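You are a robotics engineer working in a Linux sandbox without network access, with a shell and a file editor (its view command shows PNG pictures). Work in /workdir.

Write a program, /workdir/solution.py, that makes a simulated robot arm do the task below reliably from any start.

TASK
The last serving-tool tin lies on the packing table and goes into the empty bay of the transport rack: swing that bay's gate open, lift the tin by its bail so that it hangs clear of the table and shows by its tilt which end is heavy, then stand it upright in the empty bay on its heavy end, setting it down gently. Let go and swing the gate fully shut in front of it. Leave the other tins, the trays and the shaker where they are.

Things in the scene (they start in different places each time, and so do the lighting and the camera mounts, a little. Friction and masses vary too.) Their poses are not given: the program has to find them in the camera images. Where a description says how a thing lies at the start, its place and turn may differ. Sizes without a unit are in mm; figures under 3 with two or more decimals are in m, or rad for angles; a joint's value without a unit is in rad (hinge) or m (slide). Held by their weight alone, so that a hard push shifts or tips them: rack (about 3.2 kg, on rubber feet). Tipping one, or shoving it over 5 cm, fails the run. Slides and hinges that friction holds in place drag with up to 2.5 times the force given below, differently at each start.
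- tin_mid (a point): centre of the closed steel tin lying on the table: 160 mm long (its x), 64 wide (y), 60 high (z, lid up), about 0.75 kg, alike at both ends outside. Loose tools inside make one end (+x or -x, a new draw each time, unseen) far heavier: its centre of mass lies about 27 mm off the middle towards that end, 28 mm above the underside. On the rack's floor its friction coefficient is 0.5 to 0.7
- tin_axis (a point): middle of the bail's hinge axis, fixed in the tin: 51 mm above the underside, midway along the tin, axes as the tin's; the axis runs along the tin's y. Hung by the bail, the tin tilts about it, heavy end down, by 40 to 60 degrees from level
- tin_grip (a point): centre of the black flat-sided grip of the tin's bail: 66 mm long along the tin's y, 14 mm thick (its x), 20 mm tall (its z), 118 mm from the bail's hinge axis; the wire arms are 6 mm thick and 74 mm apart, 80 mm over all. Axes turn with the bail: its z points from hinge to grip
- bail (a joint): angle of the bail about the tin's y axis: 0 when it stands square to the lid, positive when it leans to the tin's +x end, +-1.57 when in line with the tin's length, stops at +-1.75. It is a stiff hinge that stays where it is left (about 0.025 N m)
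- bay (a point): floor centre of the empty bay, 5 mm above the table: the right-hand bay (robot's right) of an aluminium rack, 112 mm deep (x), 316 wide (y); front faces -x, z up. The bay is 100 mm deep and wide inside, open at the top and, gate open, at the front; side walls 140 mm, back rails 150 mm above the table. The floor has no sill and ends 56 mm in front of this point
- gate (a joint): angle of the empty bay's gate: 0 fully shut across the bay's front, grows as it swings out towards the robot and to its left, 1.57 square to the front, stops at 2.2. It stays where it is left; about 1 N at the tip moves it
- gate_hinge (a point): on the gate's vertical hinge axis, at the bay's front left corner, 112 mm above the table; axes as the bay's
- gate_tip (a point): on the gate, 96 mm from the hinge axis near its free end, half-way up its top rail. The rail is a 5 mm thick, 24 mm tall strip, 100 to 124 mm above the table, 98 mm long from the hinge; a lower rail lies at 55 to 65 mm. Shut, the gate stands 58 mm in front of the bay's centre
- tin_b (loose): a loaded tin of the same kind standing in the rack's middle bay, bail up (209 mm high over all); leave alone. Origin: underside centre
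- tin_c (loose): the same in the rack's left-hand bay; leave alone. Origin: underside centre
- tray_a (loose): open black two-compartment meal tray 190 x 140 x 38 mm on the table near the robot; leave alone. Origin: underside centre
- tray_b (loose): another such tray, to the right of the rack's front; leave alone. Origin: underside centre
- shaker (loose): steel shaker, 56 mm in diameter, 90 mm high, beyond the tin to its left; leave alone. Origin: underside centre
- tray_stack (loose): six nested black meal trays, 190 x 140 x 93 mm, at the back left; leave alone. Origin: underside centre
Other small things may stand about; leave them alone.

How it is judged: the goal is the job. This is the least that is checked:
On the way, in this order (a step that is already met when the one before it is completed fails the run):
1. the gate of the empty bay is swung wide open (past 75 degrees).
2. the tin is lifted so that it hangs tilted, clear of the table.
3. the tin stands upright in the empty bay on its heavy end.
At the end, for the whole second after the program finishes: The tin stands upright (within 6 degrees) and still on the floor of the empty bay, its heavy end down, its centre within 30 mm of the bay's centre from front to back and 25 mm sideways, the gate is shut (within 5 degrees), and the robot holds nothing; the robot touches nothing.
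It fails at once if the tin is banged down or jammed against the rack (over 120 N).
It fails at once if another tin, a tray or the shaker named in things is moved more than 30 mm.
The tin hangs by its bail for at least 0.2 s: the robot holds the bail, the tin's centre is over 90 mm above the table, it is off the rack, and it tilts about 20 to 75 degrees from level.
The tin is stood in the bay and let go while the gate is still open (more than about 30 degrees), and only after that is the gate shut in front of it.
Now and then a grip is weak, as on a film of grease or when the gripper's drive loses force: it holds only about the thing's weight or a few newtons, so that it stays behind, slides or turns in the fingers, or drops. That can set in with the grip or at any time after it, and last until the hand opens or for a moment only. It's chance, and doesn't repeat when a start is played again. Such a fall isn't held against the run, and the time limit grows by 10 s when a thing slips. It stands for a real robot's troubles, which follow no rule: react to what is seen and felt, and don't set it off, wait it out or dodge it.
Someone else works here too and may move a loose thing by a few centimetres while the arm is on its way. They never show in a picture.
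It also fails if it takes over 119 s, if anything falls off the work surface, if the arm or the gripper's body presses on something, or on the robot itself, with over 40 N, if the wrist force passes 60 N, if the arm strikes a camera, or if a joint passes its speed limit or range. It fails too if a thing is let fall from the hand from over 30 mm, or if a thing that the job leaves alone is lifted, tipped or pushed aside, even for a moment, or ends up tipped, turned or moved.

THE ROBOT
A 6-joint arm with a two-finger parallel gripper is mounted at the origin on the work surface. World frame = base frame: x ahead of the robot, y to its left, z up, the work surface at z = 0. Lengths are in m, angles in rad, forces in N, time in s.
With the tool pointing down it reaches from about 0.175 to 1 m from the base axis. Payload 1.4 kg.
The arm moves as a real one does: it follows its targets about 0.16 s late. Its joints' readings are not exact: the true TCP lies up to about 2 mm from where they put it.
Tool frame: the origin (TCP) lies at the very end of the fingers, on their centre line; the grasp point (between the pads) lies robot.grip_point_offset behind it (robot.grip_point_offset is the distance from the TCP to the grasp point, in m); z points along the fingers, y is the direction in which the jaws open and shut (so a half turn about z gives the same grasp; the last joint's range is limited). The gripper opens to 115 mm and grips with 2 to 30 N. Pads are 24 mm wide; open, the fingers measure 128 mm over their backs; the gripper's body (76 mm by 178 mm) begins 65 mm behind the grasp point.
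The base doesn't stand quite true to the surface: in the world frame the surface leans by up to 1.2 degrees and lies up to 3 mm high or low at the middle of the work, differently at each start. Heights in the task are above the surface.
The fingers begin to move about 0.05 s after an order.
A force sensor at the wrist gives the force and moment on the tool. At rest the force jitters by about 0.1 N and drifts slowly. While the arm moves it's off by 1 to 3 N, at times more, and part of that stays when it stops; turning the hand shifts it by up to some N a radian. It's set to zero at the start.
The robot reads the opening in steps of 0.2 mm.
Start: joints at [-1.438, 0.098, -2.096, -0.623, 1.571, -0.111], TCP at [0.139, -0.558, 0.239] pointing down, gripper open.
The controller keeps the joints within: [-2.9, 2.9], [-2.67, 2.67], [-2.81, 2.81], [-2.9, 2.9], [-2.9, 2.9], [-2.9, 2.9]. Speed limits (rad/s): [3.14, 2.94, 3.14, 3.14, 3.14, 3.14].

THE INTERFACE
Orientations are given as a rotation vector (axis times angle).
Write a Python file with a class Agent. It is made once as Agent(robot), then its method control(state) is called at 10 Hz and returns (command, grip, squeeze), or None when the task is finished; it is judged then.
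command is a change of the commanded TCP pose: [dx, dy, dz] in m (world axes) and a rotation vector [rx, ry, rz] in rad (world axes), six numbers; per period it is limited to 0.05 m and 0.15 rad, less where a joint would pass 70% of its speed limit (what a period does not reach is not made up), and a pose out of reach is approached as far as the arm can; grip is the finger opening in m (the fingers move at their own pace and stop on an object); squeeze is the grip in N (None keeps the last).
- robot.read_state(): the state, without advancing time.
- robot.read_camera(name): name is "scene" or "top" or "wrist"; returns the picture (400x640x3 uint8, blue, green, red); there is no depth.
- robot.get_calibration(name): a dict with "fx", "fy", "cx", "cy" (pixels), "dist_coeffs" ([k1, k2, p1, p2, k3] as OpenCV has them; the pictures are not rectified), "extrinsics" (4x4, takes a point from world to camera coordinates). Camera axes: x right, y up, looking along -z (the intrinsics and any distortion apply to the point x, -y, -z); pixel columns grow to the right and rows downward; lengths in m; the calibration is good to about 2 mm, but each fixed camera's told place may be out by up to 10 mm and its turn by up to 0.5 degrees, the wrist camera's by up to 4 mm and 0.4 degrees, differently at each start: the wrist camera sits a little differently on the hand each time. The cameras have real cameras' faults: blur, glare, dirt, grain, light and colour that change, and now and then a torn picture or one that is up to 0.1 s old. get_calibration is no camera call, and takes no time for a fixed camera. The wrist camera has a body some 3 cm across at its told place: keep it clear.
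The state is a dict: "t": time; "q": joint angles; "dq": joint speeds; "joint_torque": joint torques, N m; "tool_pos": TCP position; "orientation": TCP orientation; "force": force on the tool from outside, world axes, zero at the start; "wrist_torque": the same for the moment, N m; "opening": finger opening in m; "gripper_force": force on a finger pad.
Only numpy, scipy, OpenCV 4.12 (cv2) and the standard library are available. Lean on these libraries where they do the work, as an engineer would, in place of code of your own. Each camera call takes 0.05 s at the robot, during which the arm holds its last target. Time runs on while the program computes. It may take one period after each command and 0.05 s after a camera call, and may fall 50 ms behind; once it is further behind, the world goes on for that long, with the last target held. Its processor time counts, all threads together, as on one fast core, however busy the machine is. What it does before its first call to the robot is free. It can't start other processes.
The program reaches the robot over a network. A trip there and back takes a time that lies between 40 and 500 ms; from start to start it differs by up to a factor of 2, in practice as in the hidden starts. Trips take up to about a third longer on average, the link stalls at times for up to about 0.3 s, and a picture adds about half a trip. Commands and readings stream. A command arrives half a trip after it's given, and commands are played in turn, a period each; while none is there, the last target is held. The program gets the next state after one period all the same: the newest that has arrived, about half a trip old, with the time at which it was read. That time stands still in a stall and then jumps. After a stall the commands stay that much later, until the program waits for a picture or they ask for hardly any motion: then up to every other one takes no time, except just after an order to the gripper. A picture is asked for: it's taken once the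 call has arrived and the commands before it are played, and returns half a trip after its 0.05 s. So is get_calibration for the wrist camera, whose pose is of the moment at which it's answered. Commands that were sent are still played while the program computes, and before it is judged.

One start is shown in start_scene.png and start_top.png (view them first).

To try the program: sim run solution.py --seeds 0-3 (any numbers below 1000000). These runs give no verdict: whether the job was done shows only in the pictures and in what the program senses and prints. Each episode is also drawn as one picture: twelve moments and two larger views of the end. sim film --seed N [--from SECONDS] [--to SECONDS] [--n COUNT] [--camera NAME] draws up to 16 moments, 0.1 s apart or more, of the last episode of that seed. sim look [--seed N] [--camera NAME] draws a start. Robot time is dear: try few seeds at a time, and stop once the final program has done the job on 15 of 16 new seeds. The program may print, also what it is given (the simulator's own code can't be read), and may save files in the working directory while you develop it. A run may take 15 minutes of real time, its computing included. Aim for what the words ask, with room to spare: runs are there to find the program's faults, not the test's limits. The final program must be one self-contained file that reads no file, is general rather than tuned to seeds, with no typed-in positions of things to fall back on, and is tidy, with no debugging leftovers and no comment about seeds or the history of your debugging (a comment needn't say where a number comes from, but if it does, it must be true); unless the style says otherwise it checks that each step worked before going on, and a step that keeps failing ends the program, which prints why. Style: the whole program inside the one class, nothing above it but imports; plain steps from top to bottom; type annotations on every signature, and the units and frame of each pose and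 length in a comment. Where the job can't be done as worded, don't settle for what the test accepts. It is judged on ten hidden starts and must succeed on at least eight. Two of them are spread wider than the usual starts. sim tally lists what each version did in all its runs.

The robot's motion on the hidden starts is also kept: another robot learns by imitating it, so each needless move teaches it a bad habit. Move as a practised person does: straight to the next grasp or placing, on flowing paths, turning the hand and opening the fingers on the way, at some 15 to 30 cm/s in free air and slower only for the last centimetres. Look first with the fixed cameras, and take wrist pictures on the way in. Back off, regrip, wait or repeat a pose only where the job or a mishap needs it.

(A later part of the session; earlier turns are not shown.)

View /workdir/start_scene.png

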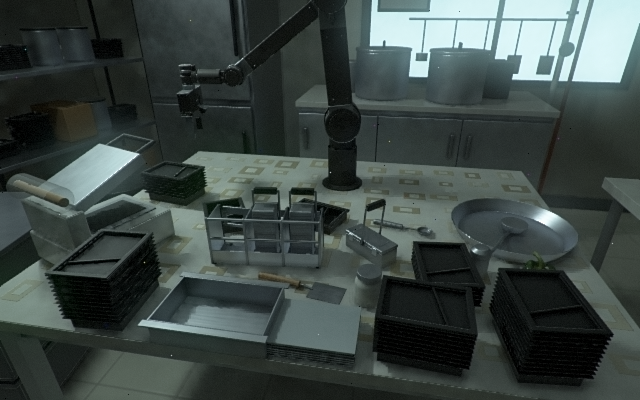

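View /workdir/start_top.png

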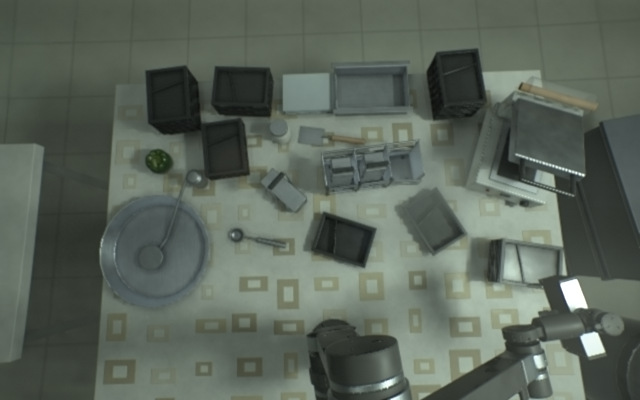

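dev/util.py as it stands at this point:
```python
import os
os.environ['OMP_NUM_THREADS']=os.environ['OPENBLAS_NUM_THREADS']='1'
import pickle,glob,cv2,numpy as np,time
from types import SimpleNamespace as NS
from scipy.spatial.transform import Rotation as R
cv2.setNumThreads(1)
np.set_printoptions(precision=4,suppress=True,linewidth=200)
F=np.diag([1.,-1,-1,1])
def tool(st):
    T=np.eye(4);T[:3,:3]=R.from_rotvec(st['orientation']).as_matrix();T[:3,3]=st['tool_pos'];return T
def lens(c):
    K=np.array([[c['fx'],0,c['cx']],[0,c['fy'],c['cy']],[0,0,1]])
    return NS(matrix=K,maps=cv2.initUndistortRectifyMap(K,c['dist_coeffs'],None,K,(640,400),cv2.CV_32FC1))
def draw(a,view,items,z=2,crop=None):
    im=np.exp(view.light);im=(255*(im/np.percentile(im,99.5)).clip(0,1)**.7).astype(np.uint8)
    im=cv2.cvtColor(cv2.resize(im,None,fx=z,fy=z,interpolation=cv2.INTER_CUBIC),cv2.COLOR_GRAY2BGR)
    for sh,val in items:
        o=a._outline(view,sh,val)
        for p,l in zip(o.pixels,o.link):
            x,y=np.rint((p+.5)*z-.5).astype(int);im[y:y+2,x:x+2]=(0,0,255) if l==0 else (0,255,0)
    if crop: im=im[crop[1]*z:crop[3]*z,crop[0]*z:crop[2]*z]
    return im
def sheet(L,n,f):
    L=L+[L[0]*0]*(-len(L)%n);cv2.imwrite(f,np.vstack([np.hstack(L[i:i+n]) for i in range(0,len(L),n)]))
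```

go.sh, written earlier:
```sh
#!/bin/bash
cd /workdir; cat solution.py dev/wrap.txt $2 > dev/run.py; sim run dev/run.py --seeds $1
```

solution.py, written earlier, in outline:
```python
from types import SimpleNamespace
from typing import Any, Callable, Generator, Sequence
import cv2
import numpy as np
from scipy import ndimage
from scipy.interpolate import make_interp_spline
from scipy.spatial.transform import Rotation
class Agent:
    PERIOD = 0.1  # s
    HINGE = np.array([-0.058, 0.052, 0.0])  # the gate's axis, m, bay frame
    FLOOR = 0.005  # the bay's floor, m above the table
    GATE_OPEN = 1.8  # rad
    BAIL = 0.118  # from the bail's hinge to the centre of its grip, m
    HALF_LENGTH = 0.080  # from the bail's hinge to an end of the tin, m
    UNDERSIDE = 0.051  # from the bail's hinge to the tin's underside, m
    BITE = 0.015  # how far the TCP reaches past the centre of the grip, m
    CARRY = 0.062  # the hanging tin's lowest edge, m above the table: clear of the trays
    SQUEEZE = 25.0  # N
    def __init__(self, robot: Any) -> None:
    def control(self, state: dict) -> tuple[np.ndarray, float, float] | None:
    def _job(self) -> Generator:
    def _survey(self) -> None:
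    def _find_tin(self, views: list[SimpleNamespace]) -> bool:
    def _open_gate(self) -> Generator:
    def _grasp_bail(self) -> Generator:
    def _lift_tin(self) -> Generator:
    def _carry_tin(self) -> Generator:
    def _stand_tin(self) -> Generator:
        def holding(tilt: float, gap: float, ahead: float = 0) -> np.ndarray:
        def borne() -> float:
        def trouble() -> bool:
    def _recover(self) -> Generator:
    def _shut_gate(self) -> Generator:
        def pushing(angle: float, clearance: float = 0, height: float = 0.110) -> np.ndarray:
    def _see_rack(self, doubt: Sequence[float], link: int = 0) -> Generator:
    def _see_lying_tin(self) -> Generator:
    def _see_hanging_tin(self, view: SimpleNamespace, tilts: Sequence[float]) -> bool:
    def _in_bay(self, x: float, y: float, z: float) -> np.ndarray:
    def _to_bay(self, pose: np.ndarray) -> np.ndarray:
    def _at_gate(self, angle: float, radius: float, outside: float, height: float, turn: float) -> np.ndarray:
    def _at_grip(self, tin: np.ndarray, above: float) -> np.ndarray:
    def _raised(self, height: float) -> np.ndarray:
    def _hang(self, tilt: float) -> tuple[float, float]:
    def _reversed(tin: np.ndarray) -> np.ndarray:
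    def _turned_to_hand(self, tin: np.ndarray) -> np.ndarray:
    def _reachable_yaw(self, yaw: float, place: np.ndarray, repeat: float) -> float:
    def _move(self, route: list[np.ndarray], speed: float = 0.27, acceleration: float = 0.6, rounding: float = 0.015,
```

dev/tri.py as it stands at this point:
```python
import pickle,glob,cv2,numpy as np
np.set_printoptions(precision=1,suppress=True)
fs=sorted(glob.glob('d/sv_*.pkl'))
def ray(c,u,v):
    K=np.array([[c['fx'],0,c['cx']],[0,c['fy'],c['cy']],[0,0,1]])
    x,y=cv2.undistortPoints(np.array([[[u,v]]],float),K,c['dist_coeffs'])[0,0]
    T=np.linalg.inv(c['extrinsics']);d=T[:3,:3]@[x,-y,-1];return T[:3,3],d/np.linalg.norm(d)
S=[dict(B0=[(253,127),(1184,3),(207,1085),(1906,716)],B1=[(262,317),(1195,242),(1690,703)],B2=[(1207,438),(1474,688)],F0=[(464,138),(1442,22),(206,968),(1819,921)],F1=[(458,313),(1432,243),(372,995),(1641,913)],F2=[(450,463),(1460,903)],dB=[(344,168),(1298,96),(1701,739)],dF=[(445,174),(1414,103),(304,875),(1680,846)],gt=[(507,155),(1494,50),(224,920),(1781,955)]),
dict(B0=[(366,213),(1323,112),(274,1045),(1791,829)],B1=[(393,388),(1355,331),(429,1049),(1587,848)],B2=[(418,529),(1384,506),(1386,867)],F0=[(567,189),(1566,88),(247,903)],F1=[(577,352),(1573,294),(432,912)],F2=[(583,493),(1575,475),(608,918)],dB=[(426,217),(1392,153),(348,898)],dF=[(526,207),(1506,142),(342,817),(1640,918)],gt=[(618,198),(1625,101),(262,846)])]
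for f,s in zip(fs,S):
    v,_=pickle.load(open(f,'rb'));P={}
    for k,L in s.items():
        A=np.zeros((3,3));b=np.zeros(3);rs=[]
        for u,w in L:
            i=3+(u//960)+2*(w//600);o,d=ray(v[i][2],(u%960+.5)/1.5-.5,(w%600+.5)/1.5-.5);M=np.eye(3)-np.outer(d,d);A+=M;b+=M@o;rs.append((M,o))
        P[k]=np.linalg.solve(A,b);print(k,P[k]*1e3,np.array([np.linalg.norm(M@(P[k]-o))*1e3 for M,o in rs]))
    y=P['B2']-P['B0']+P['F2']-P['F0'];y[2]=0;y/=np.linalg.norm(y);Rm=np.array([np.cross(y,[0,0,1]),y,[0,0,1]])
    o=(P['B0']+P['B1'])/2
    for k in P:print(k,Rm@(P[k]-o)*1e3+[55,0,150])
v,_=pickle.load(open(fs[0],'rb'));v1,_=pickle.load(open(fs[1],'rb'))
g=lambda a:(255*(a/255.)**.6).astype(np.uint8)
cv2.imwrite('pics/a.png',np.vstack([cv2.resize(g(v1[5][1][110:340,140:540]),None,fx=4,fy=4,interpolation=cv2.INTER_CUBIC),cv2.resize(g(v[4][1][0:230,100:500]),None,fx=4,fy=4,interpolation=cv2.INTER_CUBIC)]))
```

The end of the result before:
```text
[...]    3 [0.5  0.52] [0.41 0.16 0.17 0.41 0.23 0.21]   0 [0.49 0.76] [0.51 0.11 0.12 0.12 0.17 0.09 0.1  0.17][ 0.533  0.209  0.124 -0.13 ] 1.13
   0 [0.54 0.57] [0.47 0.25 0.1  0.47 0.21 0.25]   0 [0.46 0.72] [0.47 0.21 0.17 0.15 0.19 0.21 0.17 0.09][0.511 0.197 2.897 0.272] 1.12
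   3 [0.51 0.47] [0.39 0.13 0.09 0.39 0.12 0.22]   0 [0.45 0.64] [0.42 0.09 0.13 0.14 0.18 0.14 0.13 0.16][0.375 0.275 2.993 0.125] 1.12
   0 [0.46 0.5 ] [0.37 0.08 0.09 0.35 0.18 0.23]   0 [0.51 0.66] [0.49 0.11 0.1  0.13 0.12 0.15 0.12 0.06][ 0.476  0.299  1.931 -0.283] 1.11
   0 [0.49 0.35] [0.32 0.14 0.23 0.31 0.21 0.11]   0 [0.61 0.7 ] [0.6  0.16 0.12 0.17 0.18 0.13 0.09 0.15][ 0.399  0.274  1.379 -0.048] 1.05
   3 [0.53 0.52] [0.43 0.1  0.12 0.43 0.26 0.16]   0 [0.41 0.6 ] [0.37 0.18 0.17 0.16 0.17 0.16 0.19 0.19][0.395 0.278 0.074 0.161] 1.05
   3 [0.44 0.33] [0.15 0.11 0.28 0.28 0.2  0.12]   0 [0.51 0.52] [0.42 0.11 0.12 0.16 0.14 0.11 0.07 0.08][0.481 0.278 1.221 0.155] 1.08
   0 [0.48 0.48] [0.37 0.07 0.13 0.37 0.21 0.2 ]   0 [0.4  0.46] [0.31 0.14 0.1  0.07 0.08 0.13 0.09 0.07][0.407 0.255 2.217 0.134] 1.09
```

```bash
cd /workdir; dev/go.sh 0-1
cat > dev/show.py <<'E'
from util import *
import sys;sys.path.insert(0,'.')
from solution import Agent
def load(f):
    d=pickle.load(open(f,'rb'))
    class Rob:
        def read_state(s): return d['log'][0][0]
        def get_calibration(s,n): return d['cal'][n]
        def read_camera(s,n): return s.im
    a=Agent(Rob())
    def view(i):
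        p=d['pics'][i];a.robot.im=p[1];v=a._view(p[0],np.eye(4));v.matrix,v.eye,v.blockers=p[2:5];return v
    return d,a,view
if __name__=='__main__':
    f=sorted(glob.glob('d/run_*%s*.pkl'%sys.argv[1]))[-1];d,a,view=load(f)
    if len(sys.argv)>2:
        t0,t1=map(float,sys.argv[2:4])
        for st,h,o,ph,rack in d['log']:
            if t0<=st['t']<=t1:
                a.rack=rack;print('%.2f'%st['t'],ph[:8],(a._to_bay(st['tool_pos'])*1e3).round(1),(a._to_bay(h)*1e3).round(1),st['force'].round(1),st['wrist_torque'].round(2),'%.1f %.1f'%(st['opening']*1e3,st['gripper_force']))
    else:
        I={}
        for t,ids,nm,r,g,_ in d['fits']:
            for i in ids: I.setdefault(i,[]).append((getattr(a,nm),r[0]))
        L=[]
        for i in range(1,len(d['pics'])):
            im=draw(a,view(i),I.get(i,[]),1) if 0 else cv2.resize(draw(a,view(i),I.get(i,[]),2),None,fx=.5,fy=.5,interpolation=cv2.INTER_AREA)
            cv2.putText(im,'%d t=%.1f'%(i,d['pics'][i][6]['t']),(5,20),0,.6,(0,255,255),2);L.append(im)
        sheet(L,3,'pics/a.png')
E
```

```text
seed 0: ran (33.27 s, 1.33 s of it while the program computed)
  peaks (forces smoothed over 0.04 s; joint_speed as a share of its limit): {'wrist_N': 9.29, 'joint_speed': 0.43}
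  printed:
    0.1 fingers [-0.0031  0.0026 -0.0028  0.1151] [0.59 0.7 ]
    0.1 rough_rack [ 0.5384 -0.1689  0.0012 -0.133   0.0095 -0.0104  0.1651] [0.5 0.5]
    0.1 rough_rack [ 0.5461 -0.1639  0.003  -0.1557  0.0222 -0.0129  0.1665] [0.53 0.43]
    0.1 rough_tin [ 0.5253  0.2598  0.0563  2.2457 -0.0013 -0.004  -0.0903] [0.36 0.57]
    5.4 rack_shape [ 0.5481 -0.1626  0.0018 -0.1241  0.0177 -0.0006  0.0499] [0.56 0.66]
    8.3 rack_shape [ 0.5492 -0.1621 -0.0026 -0.1291  0.0131  0.0017  1.8528] [0.49 0.36]
    12.4 tin_shape [ 0.528   0.2603  0.0496  2.2738 -0.0092 -0.0028 -0.1003] [0.62 0.58]
    16.3 tin_shape [ 0.5281  0.2592  0.1525  2.2776 -0.0045 -0.9477  0.0036] [0.54 0.43]
    20.4 tin_shape [ 0.4262 -0.1496  0.1545  3.0088 -0.0074 -0.9479  0.0105] [0.49 0.36]
    20.4 rack_shape [ 0.5471 -0.1625 -0.0033 -0.1308  0.0098  0.0064  1.7824] [0.51 0.44]
    gap -0.004103373164807161 -0.008372671108109825
    26.3 tin_shape [ 0.5717 -0.1697  0.0817 -0.1272 -0.0244  1.5495 -0.0491] [0.65 0.75]
    standing [ 0.0248 -0.0031  0.0852] [-0.1272 -0.0244  1.5495 -0.0491] [0.6523 0.7458]
    31.8 rack_shape [ 0.5468 -0.1633 -0.0015 -0.1276  0.0085  0.0066  0.0038] [0.36 0.35]
    Done: the tin stands in its bay on its heavy end, and the gate is shut.
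    /workdir/d/run_223897416.pkl
seed 1: ran (32.53 s, 1.34 s of it while the program computed)
  peaks (forces smoothed over 0.04 s; joint_speed as a share of its limit): {'wrist_N': 26.34, 'joint_speed': 0.31}
  printed:
    0.1 fingers [-0.0026 -0.0014 -0.0024  0.1151] [0.61 0.71]
    0.1 rough_rack [ 0.6252 -0.1528 -0.0018  0.138   0.0015  0.004   0.156 ] [0.5  0.52]
    0.1 rough_rack [ 0.6207 -0.1515 -0.0023  0.1384  0.0018  0.0091  0.1663] [0.5  0.51]
    0.1 rough_tin [ 0.5324  0.2094  0.0517  0.1255  0.005   0.0033 -0.133 ] [0.49 0.76]
    5.5 rack_shape [ 0.6199 -0.1509 -0.0035  0.1541  0.0074  0.013   0.0948] [0.53 0.59]
    8.6 rack_shape [ 0.6208 -0.1505 -0.0064  0.1509  0.0054  0.0142  1.864 ] [0.49 0.4 ]
    11.5 tin_shape [ 0.5323  0.2077  0.0478  0.1446  0.0106  0.0085 -0.1271] [0.66 0.79]
    15.5 tin_shape [0.5323 0.2071 0.1449 0.128  0.0262 0.9185 0.0059] [0.62 0.34]
    19.6 tin_shape [ 0.5016 -0.1701  0.1535  0.1515  0.0268  0.9176 -0.0017] [0.61 0.33]
    19.6 rack_shape [ 0.6205 -0.1496 -0.0035  0.1521  0.0084  0.0135  1.8235] [0.53 0.42]
    gap -0.003945582257949998 -0.008408073430434315
    25.7 tin_shape [ 0.6392 -0.1458  0.0809  0.177  -0.0128  1.6271  0.0154] [0.61 0.7 ]
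    standing [0.0179 0.0016 0.0847] [ 0.177  -0.0128  1.6271  0.0154] [0.6057 0.6974]
    31.1 rack_shape [ 0.6214 -0.1514 -0.0043  0.153   0.0023  0.0127 -0.0183] [0.37 0.42]
    Done: the tin stands in its bay on its heavy end, and the gate is shut.
    /workdir/d/run_223897322.pkl
seed 0 drawn, picture: /workdir/pics/film_12_0.png
seed 1 drawn, picture: /workdir/pics/film_12_1.png
2 run
```

```bash
cd /workdir; python3 dev/show.py 7322 19 32; python3 dev/show.py 7416 20.3 25.5;  python3 dev/show.py 7322
```

View /workdir/pics/a.png

View /workdir/pics/film_12_1.png

```text
19.08 _carry_t [-131.8    0.5  264.3] [-125.    -0.   263.6] [ 0.7 -0.2 -7.7] [ 0.02 -0.08  0.01] 13.9 25.0
19.18 _carry_t [-127.4    0.3  264.2] [-125.    -0.   263.6] [-0.2 -0.2 -7.5] [ 0.02 -0.05 -0.03] 13.9 25.0
19.27 _stand_t [-125.8    0.3  261.3] [-122.     0.1  260.8] [ 0.4 -0.  -7.7] [0.03 0.01 0.02] 13.9 25.0
19.82 _stand_t [-124.7    0.1  261.2] [-113.6    0.2  258.8] [-0.2 -0.1 -7.6] [0.01 0.05 0.  ] 13.9 25.0
19.93 _stand_t [-124.6    0.1  261.2] [-102.2    0.4  256.2] [-0.2 -0.2 -8. ] [ 0.01  0.04 -0.01] 13.9 25.0
20.02 _stand_t [-124.5    0.1  261.2] [-90.8   0.5 253.4] [-0.5 -0.2 -7.6] [0.01 0.12 0.  ] 13.9 25.0
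20.12 _stand_t [-122.8    0.2  261. ] [-79.4   0.7 250.5] [-1.2  0.3 -7.5] [-0.    0.18  0.  ] 13.9 25.0
20.22 _stand_t [-117.     0.2  260.1] [-68.5   0.8 246.4] [-1.3  0.8 -7.1] [0.02 0.17 0.  ] 13.9 25.0
20.32 _stand_t [-106.3    0.1  257.6] [-59.2   0.9 239.2] [-0.1 -0.1 -7.5] [0.02 0.08 0.02] 13.9 25.0
20.42 _stand_t [-96.1   0.2 254.6] [-53.3   1.  229.2] [ 0.5  0.5 -8.2] [-0.    0.01 -0.  ] 13.9 25.0
20.52 _stand_t [-85.5   0.5 251.3] [-49.5   1.  218.6] [-0.2  0.4 -6.9] [0.   0.07 0.01] 13.9 25.0
20.62 _stand_t [-73.8   0.7 247.8] [-47.6   1.  212.4] [-0.6 -1.3 -7.5] [0.02 0.04 0.  ] 13.9 25.0
20.72 _stand_t [-64.3   0.6 243.3] [-47.1   1.  210.7] [ 0.5 -0.2 -6.6] [ 0.02 -0.04  0.  ] 13.9 25.0
20.82 _stand_t [-56.5   0.6 235.1] [-46.8   1.  209.6] [ 0.3 -0.3 -7.4] [ 0.01 -0.08  0.01] 13.9 25.0
20.92 _stand_t [-52.    1.  224.3] [-46.4   1.  208.5] [-0.6 -0.6 -8.5] [ 0.03  0.02 -0.01] 13.9 25.0
21.02 _stand_t [-49.2   1.1 215.5] [-46.1   1.  207.3] [ 0.4  0.  -8. ] [ 0.02 -0.02 -0.01] 13.9 25.0
21.12 _stand_t [-47.9   1.2 211. ] [-45.8   1.  206.2] [-0.2  0.1 -8.3] [0.03 0.06 0.01] 13.9 25.0
21.22 _stand_t [-47.    1.  210.3] [-45.5   1.  205.1] [ 0.1 -0.1 -7.6] [ 0.02  0.04 -0.  ] 13.9 25.0
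21.32 _stand_t [-46.2   0.8 210.1] [-45.1   1.  203.9] [ 0.   0.1 -7.5] [0.03 0.04 0.  ] 13.9 25.0
21.42 _stand_t [-45.9   0.8 209.1] [-44.8   1.  202.8] [ 0.   0.2 -7.1] [0.02 0.04 0.  ] 13.9 25.0
21.52 _stand_t [-45.6   0.9 207.5] [-44.5   1.  201.7] [-0.4  0.3 -7.6] [0.01 0.04 0.  ] 13.9 25.0
21.62 _stand_t [-45.4   1.  205.8] [-44.2   1.  200.6] [-0.3  0.1 -7.5] [ 0.    0.05 -0.  ] 13.9 25.0
21.71 _stand_t [-45.1   1.  204.6] [-43.8   1.  199.4] [-0.4  0.1 -7.2] [ 0.    0.04 -0.  ] 13.9 25.0
21.82 _stand_t [-44.7   1.  203.4] [-43.5   1.  198.3] [ 0.2  0.3 -7.1] [ 0.03  0.05 -0.  ] 13.9 25.0
21.92 _stand_t [-44.4   1.  202.2] [-43.2   1.  197.2] [-0.4  0.2 -7.3] [0.   0.05 0.01] 13.9 25.0
22.02 _stand_t [-43.7   0.7 201.6] [-41.   1. 199.] [-1.6  0.3 -1.7] [0.13 0.45 0.01] 13.9 25.0
22.12 _stand_t [-42.9   0.5 201.6] [-37.2   1.  202.2] [-1.7  1.1  3.2] [0.3  0.61 0.  ] 13.9 25.0
22.22 _stand_t [-41.9   0.2 201.6] [-32.7   1.  203.9] [-2.   1.4  8.4] [0.48 0.69 0.01] 13.9 25.0
22.32 _stand_t [-40.7  -0.  201.5] [-27.7   1.  203.7] [-1.9  1.1 10.7] [0.52 0.7  0.01] 13.9 25.0
22.41 _stand_t [-39.6   0.  201.7] [-22.8   1.  203.3] [-1.8  1.4  6.6] [0.49 0.55 0.01] 13.9 25.0
22.52 _stand_t [-38.2   0.6 202. ] [-17.9   1.  202.5] [-1.4 -0.1  0.1] [0.08 0.42 0.02] 13.9 25.0
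22.62 _stand_t [-35.6   1.  202.2] [-13.    1.  201.6] [-0.9 -0.4 -4.2] [-0.15  0.33 -0.01] 13.9 25.0
22.72 _stand_t [-31.4   1.3 202.2] [ -8.2   1.  200.4] [-0.6 -0.4 -5.8] [0.01 0.15 0.01] 13.9 25.0
22.81 _stand_t [-26.8   1.2 202.2] [ -3.5   1.  198.9] [-0.3  0.3 -5.4] [-0.01  0.17 -0.  ] 13.9 25.0
22.92 _stand_t [-21.1   1.  202.1] [  1.2   1.  197.2] [-0.3  0.3 -4.3] [-0.02  0.24 -0.  ] 13.9 25.0
23.02 _stand_t [-15.9   0.8 202. ] [  5.7   1.  195.2] [-1.   0.5 -2.3] [-0.02  0.39 -0.  ] 13.9 25.0
23.12 _stand_t [-10.5   0.6 202. ] [ 10.2   1.  193. ] [-1.1  0.3  0.3] [ 0.07  0.34 -0.  ] 13.9 25.0
23.22 _stand_t [ -5.2   0.5 201.6] [ 14.5   1.  190.6] [0.7 0.3 4. ] [0.19 0.17 0.01] 13.9 25.0
23.32 _stand_t [  0.2   0.4 200.9] [ 17.    1.  189.1] [0.3 1.  7.3] [ 0.33 -0.12 -0.01] 13.9 25.0
23.41 _stand_t [  5.    0.4 200. ] [ 17.    1.  189.1] [1.2 1.4 8.1] [ 0.43 -0.36 -0.01] 13.9 25.0
23.52 _stand_t [ 10.6   0.3 198.6] [ 17.    1.  189.1] [2.8 1.5 8.1] [ 0.51 -0.67 -0.03] 13.9 25.0
23.62 _stand_t [ 15.5   0.3 196.9] [ 17.    1.  189.1] [3.6 1.6 9.1] [ 0.57 -0.98 -0.02] 13.9 25.0
23.72 _stand_t [ 18.8   0.3 194.5] [ 17.    1.  189.1] [2.6 0.  3.4] [ 0.18 -0.73 -0.01] 13.9 25.0
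23.82 _stand_t [ 18.    0.8 190. ] [ 17.    1.  189.1] [ 1.8 -0.4 -1.4] [ 0.06 -0.17  0.02] 13.9 25.0
23.92 _stand_t [ 17.    1.2 188.1] [ 17.    1.  189.1] [ 0.9 -0.1 -1.8] [ 0.   -0.24  0.  ] 13.9 25.0
24.02 _stand_t [ 16.9   1.2 188.1] [ 17.    1.  189.1] [ 0.7  0.3 -0.7] [ 0.01 -0.08  0.01] 15.6 0.3
24.12 _stand_t [ 16.9   1.2 188.1] [ 16.9   1.  191.5] [ 0.2  0.  -0.3] [ 0.01  0.01 -0.  ] 28.6 0.0
24.22 _stand_t [ 16.9   1.2 188.1] [ 16.8   1.1 198.7] [ 0.   0.3 -0.1] [-0.01  0.   -0.  ] 41.9 0.0
24.32 _stand_t [ 16.9   1.2 188.1] [ 16.7   1.2 210.5] [-0.  -0.2 -0.3] [ 0.01  0.   -0.  ] 44.7 0.0
24.42 _stand_t [ 16.9   1.2 188.4] [ 16.5   1.3 223.9] [ 0.   0.2 -0.3] [ 0.01 -0.   -0.01] 45.0 0.0
24.52 _stand_t [ 17.    1.1 189.5] [ 16.3   1.4 235.7] [ 0.5  0.4 -0.7] [0.   0.   0.01] 45.0 0.0
24.62 _stand_t [ 16.7   1.3 193.3] [ 16.2   1.4 242.8] [-0.1  0.3 -1. ] [-0.01  0.    0.02] 45.0 0.0
24.72 _stand_t [ 16.7   1.3 202. ] [ 16.2   1.5 245.2] [ 0.   0.6 -0.7] [ 0.01 -0.01 -0.  ] 45.0 0.0
24.82 _stand_t [ 17.    1.2 215. ] [ 16.2   1.5 245.2] [ 0.2  0.4 -0.7] [ 0.01 -0.01  0.01] 45.0 0.0
24.92 _stand_t [ 17.3   1.1 228.6] [ 16.2   1.5 245.2] [-0.2  0.6 -0.3] [-0.01 -0.01 -0.  ] 45.0 0.0
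25.02 _stand_t [ 17.4   1.  239.1] [ 16.2   1.5 245.2] [ 0.3 -0.4  0.5] [0.01 0.   0.  ] 45.0 0.0
25.11 _stand_t [ 17.2   1.1 244. ] [ 16.2   1.5 245.2] [0.5 0.2 0.8] [ 0.01  0.01 -0.01] 45.0 0.0
25.21 _stand_t [ 16.7   1.4 244.9] [ 16.2   1.5 245.2] [0.2 0.2 0.6] [ 0.01 -0.   -0.01] 45.0 0.0
25.32 _shut_ga [ 16.3   1.6 244.5] [ 14.1   3.2 244.7] [0.5 0.3 0.2] [0. 0. 0.] 45.0 0.0
25.78 _shut_ga [ 16.4   1.5 244.7] [  7.1   8.3 244.7] [0.2 0.4 0.2] [ 0.01 -0.    0.01] 45.0 0.0
25.88 _shut_ga [ 16.4   1.5 244.7] [ -4.5  16.8 244.8] [ 0.2  0.3 -0. ] [0. 0. 0.] 45.0 0.0
25.98 _shut_ga [ 16.5   1.6 244.8] [-18.8  27.2 244.8] [ 0.2  0.4 -0.1] [-0.    0.01 -0.  ] 42.4 0.0
26.08 _shut_ga [ 16.    2.3 245.3] [-33.   37.6 244.8] [ 1.1 -0.   0.1] [-0.01 -0.02 -0.  ] 29.1 0.0
26.18 _shut_ga [ 12.    5.7 245.2] [-47.3  48.  244.8] [ 0.8 -0.  -0.2] [-0.01 -0.02 -0.01] 13.5 0.0
26.29 _shut_ga [  2.7  12.5 244.8] [-61.5  58.4 244.9] [ 0.8 -0.1 -0.4] [-0.02  0.   -0.01] 1.7 0.0
26.38 _shut_ga [ -8.5  20.5 244.9] [-74.6  67.9 243.6] [-0.4  0.  -0.3] [-0.03  0.03 -0.  ] 0.5 0.0
26.49 _shut_ga [-24.   31.6 244.9] [-84.6  75.3 235.5] [-0.3  0.5 -1.1] [-0.01  0.08 -0.  ] 0.5 0.0
26.58 _shut_ga [-37.2  41.2 245.2] [-95.   82.8 223.3] [-0.1  0.7 -0.8] [-0.03  0.08 -0.  ] 0.5 0.0
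26.69 _shut_ga [-52.6  52.3 245.3] [-105.3   90.3  211.1] [-1.4 -0.4  0.7] [-0.02  0.12 -0.01] 0.5 0.0
26.78 _shut_ga [-65.1  61.4 244.9] [-115.6   97.8  199. ] [-0.7  0.2  0.6] [-0.02  0.14 -0.01] 0.5 0.0
26.88 _shut_ga [-76.8  70.  241.8] [-122.2  102.6  187.3] [-0.8  0.7  0.9] [-0.01  0.16  0.01] 0.5 0.0
26.98 _shut_ga [-86.9  77.5 233.7] [-123.3  103.   171.5] [-0.2  0.7  0.8] [-0.03  0.16 -0.01] 0.5 0.0
27.08 _shut_ga [-97.2  85.1 222.3] [-123.4  102.6  153.9] [-0.7  0.   0.4] [-0.03  0.2  -0.  ] 0.5 0.0
27.18 _shut_ga [-107.6   92.6  209.9] [-123.5  102.1  136.3] [-1.2  0.2  0.2] [-0.01  0.21 -0.01] 0.5 0.0
27.28 _shut_ga [-116.8   99.   197.1] [-123.7  101.6  121.2] [-1.6  0.1  0.2] [-0.01  0.26  0.  ] 0.5 0.0
27.38 _shut_ga [-121.8  102.3  184. ] [-124.6   98.6  112.5] [-0.9  0.9  1. ] [-0.02  0.24 -0.  ] 0.5 0.0
27.49 _shut_ga [-122.7  102.7  167.5] [-127.5   89.5  110.1] [-0.9 -0.1  0.5] [-0.03  0.23 -0.  ] 0.5 0.0
27.58 _shut_ga [-122.7  102.4  151.5] [-131.9   74.4  110. ] [-0.7  0.7  0.3] [-0.05  0.24  0.  ] 0.5 0.0
27.68 _shut_ga [-123.3  102.1  134. ] [-134.9   57.   110. ] [-0.1 -0.4  1. ] [-0.04  0.22 -0.  ] 0.5 0.0
27.78 _shut_ga [-125.   101.2  119.4] [-134.1   39.5  110. ] [-1.   0.4 -0.1] [-0.02  0.24 -0.  ] 0.5 0.0
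27.89 _shut_ga [-127.4   95.4  111.2] [-129.3   22.5  110. ] [-0.4  0.9 -0.8] [-0.    0.24  0.01] 0.5 0.0
27.98 _shut_ga [-129.3   86.2  110.5] [-120.6    7.2  110. ] [-1.9  2.6 -0.2] [0.39 0.48 0.14] 0.5 1.1
28.08 _shut_ga [-132.9   69.8  110.8] [-108.6   -5.7  110. ] [ 0.2  2.7 -1.2] [0.37 0.3  0.16] 0.5 1.2
28.18 _shut_ga [-133.9   52.9  111.3] [-94.1 -15.3 110. ] [ 0.1  4.2 -1.9] [0.6  0.18 0.31] 0.5 1.6
28.28 _shut_ga [-131.7   35.5  112.3] [-81.9 -20.3 110. ] [ 0.3  3.  -1.1] [0.64 0.24 0.32] 0.5 1.6
28.38 _shut_ga [-125.3   18.8  112.5] [-74.8 -22.2 110. ] [-0.6  3.1 -0. ] [0.7  0.24 0.35] 0.5 1.5
28.48 _shut_ga [-115.7    3.9  112.4] [-72.2 -22.8 110. ] [-0.9  3.8  0.7] [0.62 0.36 0.32] 0.5 1.5
28.57 _shut_ga [-104.7   -7.2  112.2] [-70.3 -23.1 110. ] [-1.9  2.7  0.9] [0.56 0.5  0.28] 0.5 1.4
28.68 _shut_ga [-90.9 -17.2 112.2] [-68.4 -23.5 110. ] [-2.3  2.9 -0.1] [0.41 0.55 0.21] 0.5 1.2
28.78 _shut_ga [-80.7 -21.9 112.1] [-66.5 -23.8 110. ] [-1.1  2.4  1.6] [0.34 0.49 0.2 ] 0.5 1.1
28.89 _shut_ga [-74.6 -23.3 111.6] [-65.5 -24.  110. ] [-2.   0.8  2.2] [0.1  0.39 0.07] 0.5 0.9
28.99 _shut_ga [-72.1 -23.5 111.2] [-65.5 -24.  110. ] [-2.  -0.2  2.1] [-0.1   0.39 -0.04] 0.5 0.9
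29.09 _shut_ga [-70.1 -23.7 111. ] [-65.5 -24.  110. ] [-2.  -0.4  1.7] [-0.11  0.37 -0.02] 0.5 0.9
29.18 _shut_ga [-68.1 -23.8 110.9] [-67.4 -24.  111.6] [-2.6  0.3  2.4] [-0.03  0.38 -0.  ] 0.5 1.0
29.28 _shut_ga [-67.2 -24.1 110.6] [-73.  -24.  116.4] [-19.5   2.   15.1] [0.43 2.27 0.33] 0.5 9.5
29.38 _shut_ga [-67.2 -24.1 110.5] [-81.  -24.  125.6] [-21.1   2.1  16.2] [0.47 2.42 0.38] 0.5 10.2
29.48 _shut_ga [-67.2 -24.1 110.6] [-86.6 -24.  137.9] [-21.5   2.3  16. ] [0.5  2.47 0.4 ] 0.5 10.4
29.59 _shut_ga [-67.5 -24.  110.7] [-89.4 -24.  151.2] [-11.7   0.5   8.6] [0.14 1.53 0.17] 0.5 5.9
29.68 _shut_ga [-69.2 -23.5 112. ] [-91.3 -24.  164.7] [ 0.4  0.3 -0.6] [-0.03  0.22  0.01] 0.5 0.0
29.78 _shut_ga [-75.4 -23.3 118.2] [-93.1 -24.  178.1] [-1.1  0.4 -0.5] [-0.05  0.23 -0.02] 0.5 0.0
29.88 _shut_ga [-81.9 -23.1 127.4] [-94.7 -24.  190.2] [-0.7  0.4  0.2] [-0.03  0.24 -0.01] 0.5 0.0
29.98 _shut_ga [-86.7 -23.2 140.3] [-95.7 -24.  197.5] [-0.4  0.6 -0.2] [-0.03  0.24 -0.01] 0.5 0.0
30.08 _shut_ga [-89.5 -23.5 155.4] [-96. -24. 200.] [-0.   0.1  0. ] [-0.04  0.22 -0.  ] 0.5 0.0
30.19 _shut_ga [-91.5 -23.6 170.2] [-96. -24. 200.] [-1.3  0.4 -0.5] [-0.02  0.24 -0.01] 0.5 0.0
30.28 _shut_ga [-93.1 -23.6 182.1] [-96. -24. 200.] [-0.5 -0.1  0.4] [-0.03  0.23 -0.03] 0.5 0.0
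30.39 _shut_ga [-94.8 -23.4 193.4] [-96. -24. 200.] [-0.4  1.   0.4] [-0.03  0.22 -0.01] 0.5 0.0
30.48 _shut_ga [-95.5 -23.5 198.7] [-96. -24. 200.] [-0.1  0.4  0.4] [-0.02  0.21 -0.02] 0.5 0.0
30.58 _shut_ga [-95.8 -23.7 200. ] [-96. -24. 200.] [-0.1  0.2  0.6] [-0.02  0.23 -0.01] 0.5 0.0
30.68  [-96.5 -23.  200.2] [-96.5 -23.2 200.2] [-0.2  0.5 -0. ] [-0.04  0.23 -0.  ] 0.5 0.0
20.58 _stand_t [-124.3   -0.3  260.7] [-113.    -0.1  258.2] [-1.3 -3.1 -7.7] [-0.07  0.04  0.02] 13.8 25.0
20.68 _stand_t [-124.2   -0.3  260.7] [-101.5    0.1  255.4] [-1.2 -3.4 -7.6] [-0.08  0.06  0.05] 13.8 25.0
20.79 _stand_t [-123.8   -0.3  260.7] [-90.    0.3 252.5] [-1.7 -3.4 -7.7] [-0.06  0.12  0.03] 13.8 25.0
20.88 _stand_t [-121.6   -0.3  260.4] [-78.6   0.5 249.5] [-2.3 -3.4 -7.6] [-0.06  0.22  0.03] 13.8 25.0
20.98 _stand_t [-115.    -0.2  259.3] [-67.4   0.8 245.5] [-2.3 -4.  -7.3] [-0.07  0.18  0.01] 13.8 25.0
21.08 _stand_t [-104.9   -0.2  256.7] [-57.6   0.9 239. ] [-1.  -4.  -7.5] [-0.09  0.03  0.03] 13.8 25.0
21.19 _stand_t [-93.5   0.1 252.9] [-51.1   1.  229.2] [-1.  -3.4 -7. ] [-0.07  0.06  0.02] 13.8 25.0
21.29 _stand_t [-82.8   0.3 249.7] [-46.9   1.  218.2] [-1.8 -2.2 -8. ] [-0.06  0.1   0.04] 13.8 25.0
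21.38 _stand_t [-73.5   0.5 246.9] [-44.7   1.  211.1] [-1.9 -3.  -7.2] [-0.08  0.04  0.04] 13.8 25.0
21.49 _stand_t [-61.    0.6 241.1] [-44.1   1.  208.9] [-1.8 -3.2 -7.6] [-0.08 -0.01  0.04] 13.8 25.0
21.57 _stand_t [-53.9   0.6 234.5] [-43.7   1.  207.8] [-1.2 -2.5 -7.4] [-0.1  -0.06  0.03] 13.8 25.0
21.68 _stand_t [-48.1   0.8 223.3] [-43.4   1.  206.7] [-1.  -2.5 -8.2] [-0.08 -0.03  0.03] 13.8 25.0
21.78 _stand_t [-45.4   0.9 214.1] [-43.1   1.  205.5] [-0.7 -2.4 -8.2] [-0.09 -0.01  0.03] 13.8 25.0
21.88 _stand_t [-44.6   1.1 209.1] [-42.7   1.  204.4] [-1.6 -3.3 -7.8] [-0.06  0.09  0.04] 13.8 25.0
21.98 _stand_t [-43.8   1.  208.3] [-42.4   1.  203.2] [-1.9 -3.2 -7.6] [-0.08  0.07  0.05] 13.8 25.0
22.08 _stand_t [-42.9   0.9 208.3] [-42.1   1.  202.1] [-1.4 -3.4 -7.1] [-0.09  0.05  0.03] 13.8 25.0
22.18 _stand_t [-42.5   0.8 207.3] [-41.7   1.  201. ] [-1.4 -3.2 -7.9] [-0.07  0.04  0.04] 13.8 25.0
22.28 _stand_t [-42.5   0.9 205.5] [-41.4   1.  199.8] [-1.6 -3.1 -7.7] [-0.06  0.08  0.04] 13.8 25.0
22.38 _stand_t [-42.3   1.  203.8] [-41.1   1.  198.7] [-1.5 -2.9 -7.7] [-0.06  0.07  0.04] 13.8 25.0
22.48 _stand_t [-42.    1.  202.5] [-40.8   1.  197.5] [-1.6 -3.3 -7.4] [-0.07  0.07  0.04] 13.8 25.0
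22.59 _stand_t [-41.6   1.  201.3] [-40.4   1.  196.4] [-1.6 -3.2 -7.2] [-0.06  0.06  0.03] 13.8 25.0
22.69 _stand_t [-41.3   1.  200.1] [-40.1   1.  195.3] [-1.6 -3.4 -7.6] [-0.08  0.05  0.04] 13.8 25.0
22.78 _stand_t [-40.6   0.8 199.5] [-38.1   1.  197. ] [-2.3 -3.6 -2.7] [-0.08  0.33  0.03] 13.8 25.0
22.88 _stand_t [-39.5   0.6 199.4] [-34.4   1.  200. ] [-2.3 -2.9  2.5] [-0.01  0.33  0.03] 13.8 24.9
22.98 _stand_t [-38.4   0.4 199.4] [-30.    1.  201.5] [-2.8 -3.4  7.2] [0.02 0.32 0.04] 13.8 24.9
23.08 _stand_t [-37.2   0.2 199.3] [-25.3   1.  201.3] [-2.4 -3.5  9.7] [0.02 0.22 0.03] 13.8 24.9
23.19 _stand_t [-36.    0.4 199.5] [-20.6   1.  200.7] [-2.5 -3.4  5. ] [0.01 0.2  0.05] 13.8 24.9
23.27 _stand_t [-35.1   0.7 199.6] [-15.9   1.  199.9] [-2.4 -3.4  0. ] [-0.1   0.24  0.04] 13.8 24.9
23.38 _stand_t [-32.5   1.1 199.8] [-11.3   1.  198.9] [-2.4 -3.8 -4.1] [-0.17  0.3   0.04] 13.8 25.0
23.48 _stand_t [-28.4   1.3 199.8] [ -6.7   1.  197.7] [-2.  -2.9 -4.9] [-0.01  0.27  0.05] 13.8 25.0
23.58 _stand_t [-23.3   1.2 199.7] [ -2.2   1.  196.2] [-1.3 -3.2 -4.6] [-0.02  0.24  0.04] 13.8 25.0
23.68 _stand_t [-18.3   1.1 199.4] [  2.2   1.  194.5] [-3.4 -3.2 -3.7] [-0.01  0.23  0.05] 13.8 25.0
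23.78 _stand_t [-13.6   1.1 198.7] [  6.6   1.  192.6] [-1.3 -2.9 -3. ] [-0.03  0.2   0.05] 13.8 25.0
23.88 _stand_t [ -8.9   1.  197.9] [ 10.8   1.  190.5] [-1.7 -3.3 -3.6] [-0.04  0.17  0.03] 13.8 25.0
23.98 _stand_t [ -4.2   1.  196.7] [ 14.9   1.  188.2] [-1.5 -3.6 -2.9] [-0.06  0.1   0.04] 13.8 25.0
24.09 _stand_t [  0.8   0.9 195.2] [ 17.2   1.  186.8] [-1.5 -3.4 -2.9] [-0.08  0.05  0.05] 13.8 25.0
24.19 _stand_t [  5.3   0.9 193.6] [ 17.2   1.  186.8] [-1.2 -3.8 -2. ] [-0.13 -0.04  0.05] 13.8 25.0
24.28 _stand_t [  9.3   0.9 191.9] [ 17.2   1.  186.8] [-0.2 -3.6 -1.4] [-0.14 -0.14  0.05] 13.8 25.0
24.38 _stand_t [ 13.5   0.8 189.8] [ 17.2   1.  186.8] [-0.6 -4.2 -1.4] [-0.19 -0.27  0.02] 13.8 25.0
24.48 _stand_t [ 16.2   0.9 187.8] [ 17.2   1.  186.8] [-0.7 -4.  -1.8] [-0.14 -0.28  0.02] 13.8 25.0
24.59 _stand_t [ 17.    1.1 186.1] [ 17.2   1.  186.8] [-0.4 -3.2 -1.8] [-0.06 -0.21  0.01] 13.8 25.0
24.68 _stand_t [ 17.    1.2 186. ] [ 17.2   1.  186.8] [-0.9 -3.  -2.7] [-0.04 -0.14  0.03] 13.8 25.0
24.78 _stand_t [ 17.3   1.1 186.3] [ 17.2   1.  186.8] [-2.  -2.9  0.3] [-0.08  0.06  0.03] 17.3 0.0
24.88 _stand_t [ 17.6   1.  186.6] [ 17.2   1.1 189.3] [-1.5 -2.9  0.2] [-0.08  0.06  0.03] 31.1 0.0
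24.98 _stand_t [ 17.6   1.  186.7] [ 17.1   1.1 196.8] [-1.6 -3.1  0. ] [-0.09  0.06  0.04] 42.8 0.0
25.08 _stand_t [ 17.6   1.  186.7] [ 17.1   1.3 209.1] [-1.7 -2.9 -0.2] [-0.08  0.07  0.04] 44.7 0.0
25.18 _stand_t [ 17.6   1.  186.7] [ 17.    1.4 222.8] [-1.7 -3.2 -0.2] [-0.08  0.07  0.03] 45.0 0.0
25.28 _stand_t [ 17.3   1.1 187.5] [ 16.9   1.5 235.1] [-1.6 -3.6 -0.1] [-0.09  0.07  0.03] 45.0 0.0
25.38 _stand_t [ 16.9   1.2 192.1] [ 16.8   1.6 242.6] [-1.9 -3.3 -0.8] [-0.08  0.05  0.03] 45.0 0.0
25.49 _stand_t [ 17.    1.3 203.3] [ 16.8   1.6 245.1] [-0.6 -2.7 -0.2] [-0.08  0.05  0.04] 45.0 0.0
```

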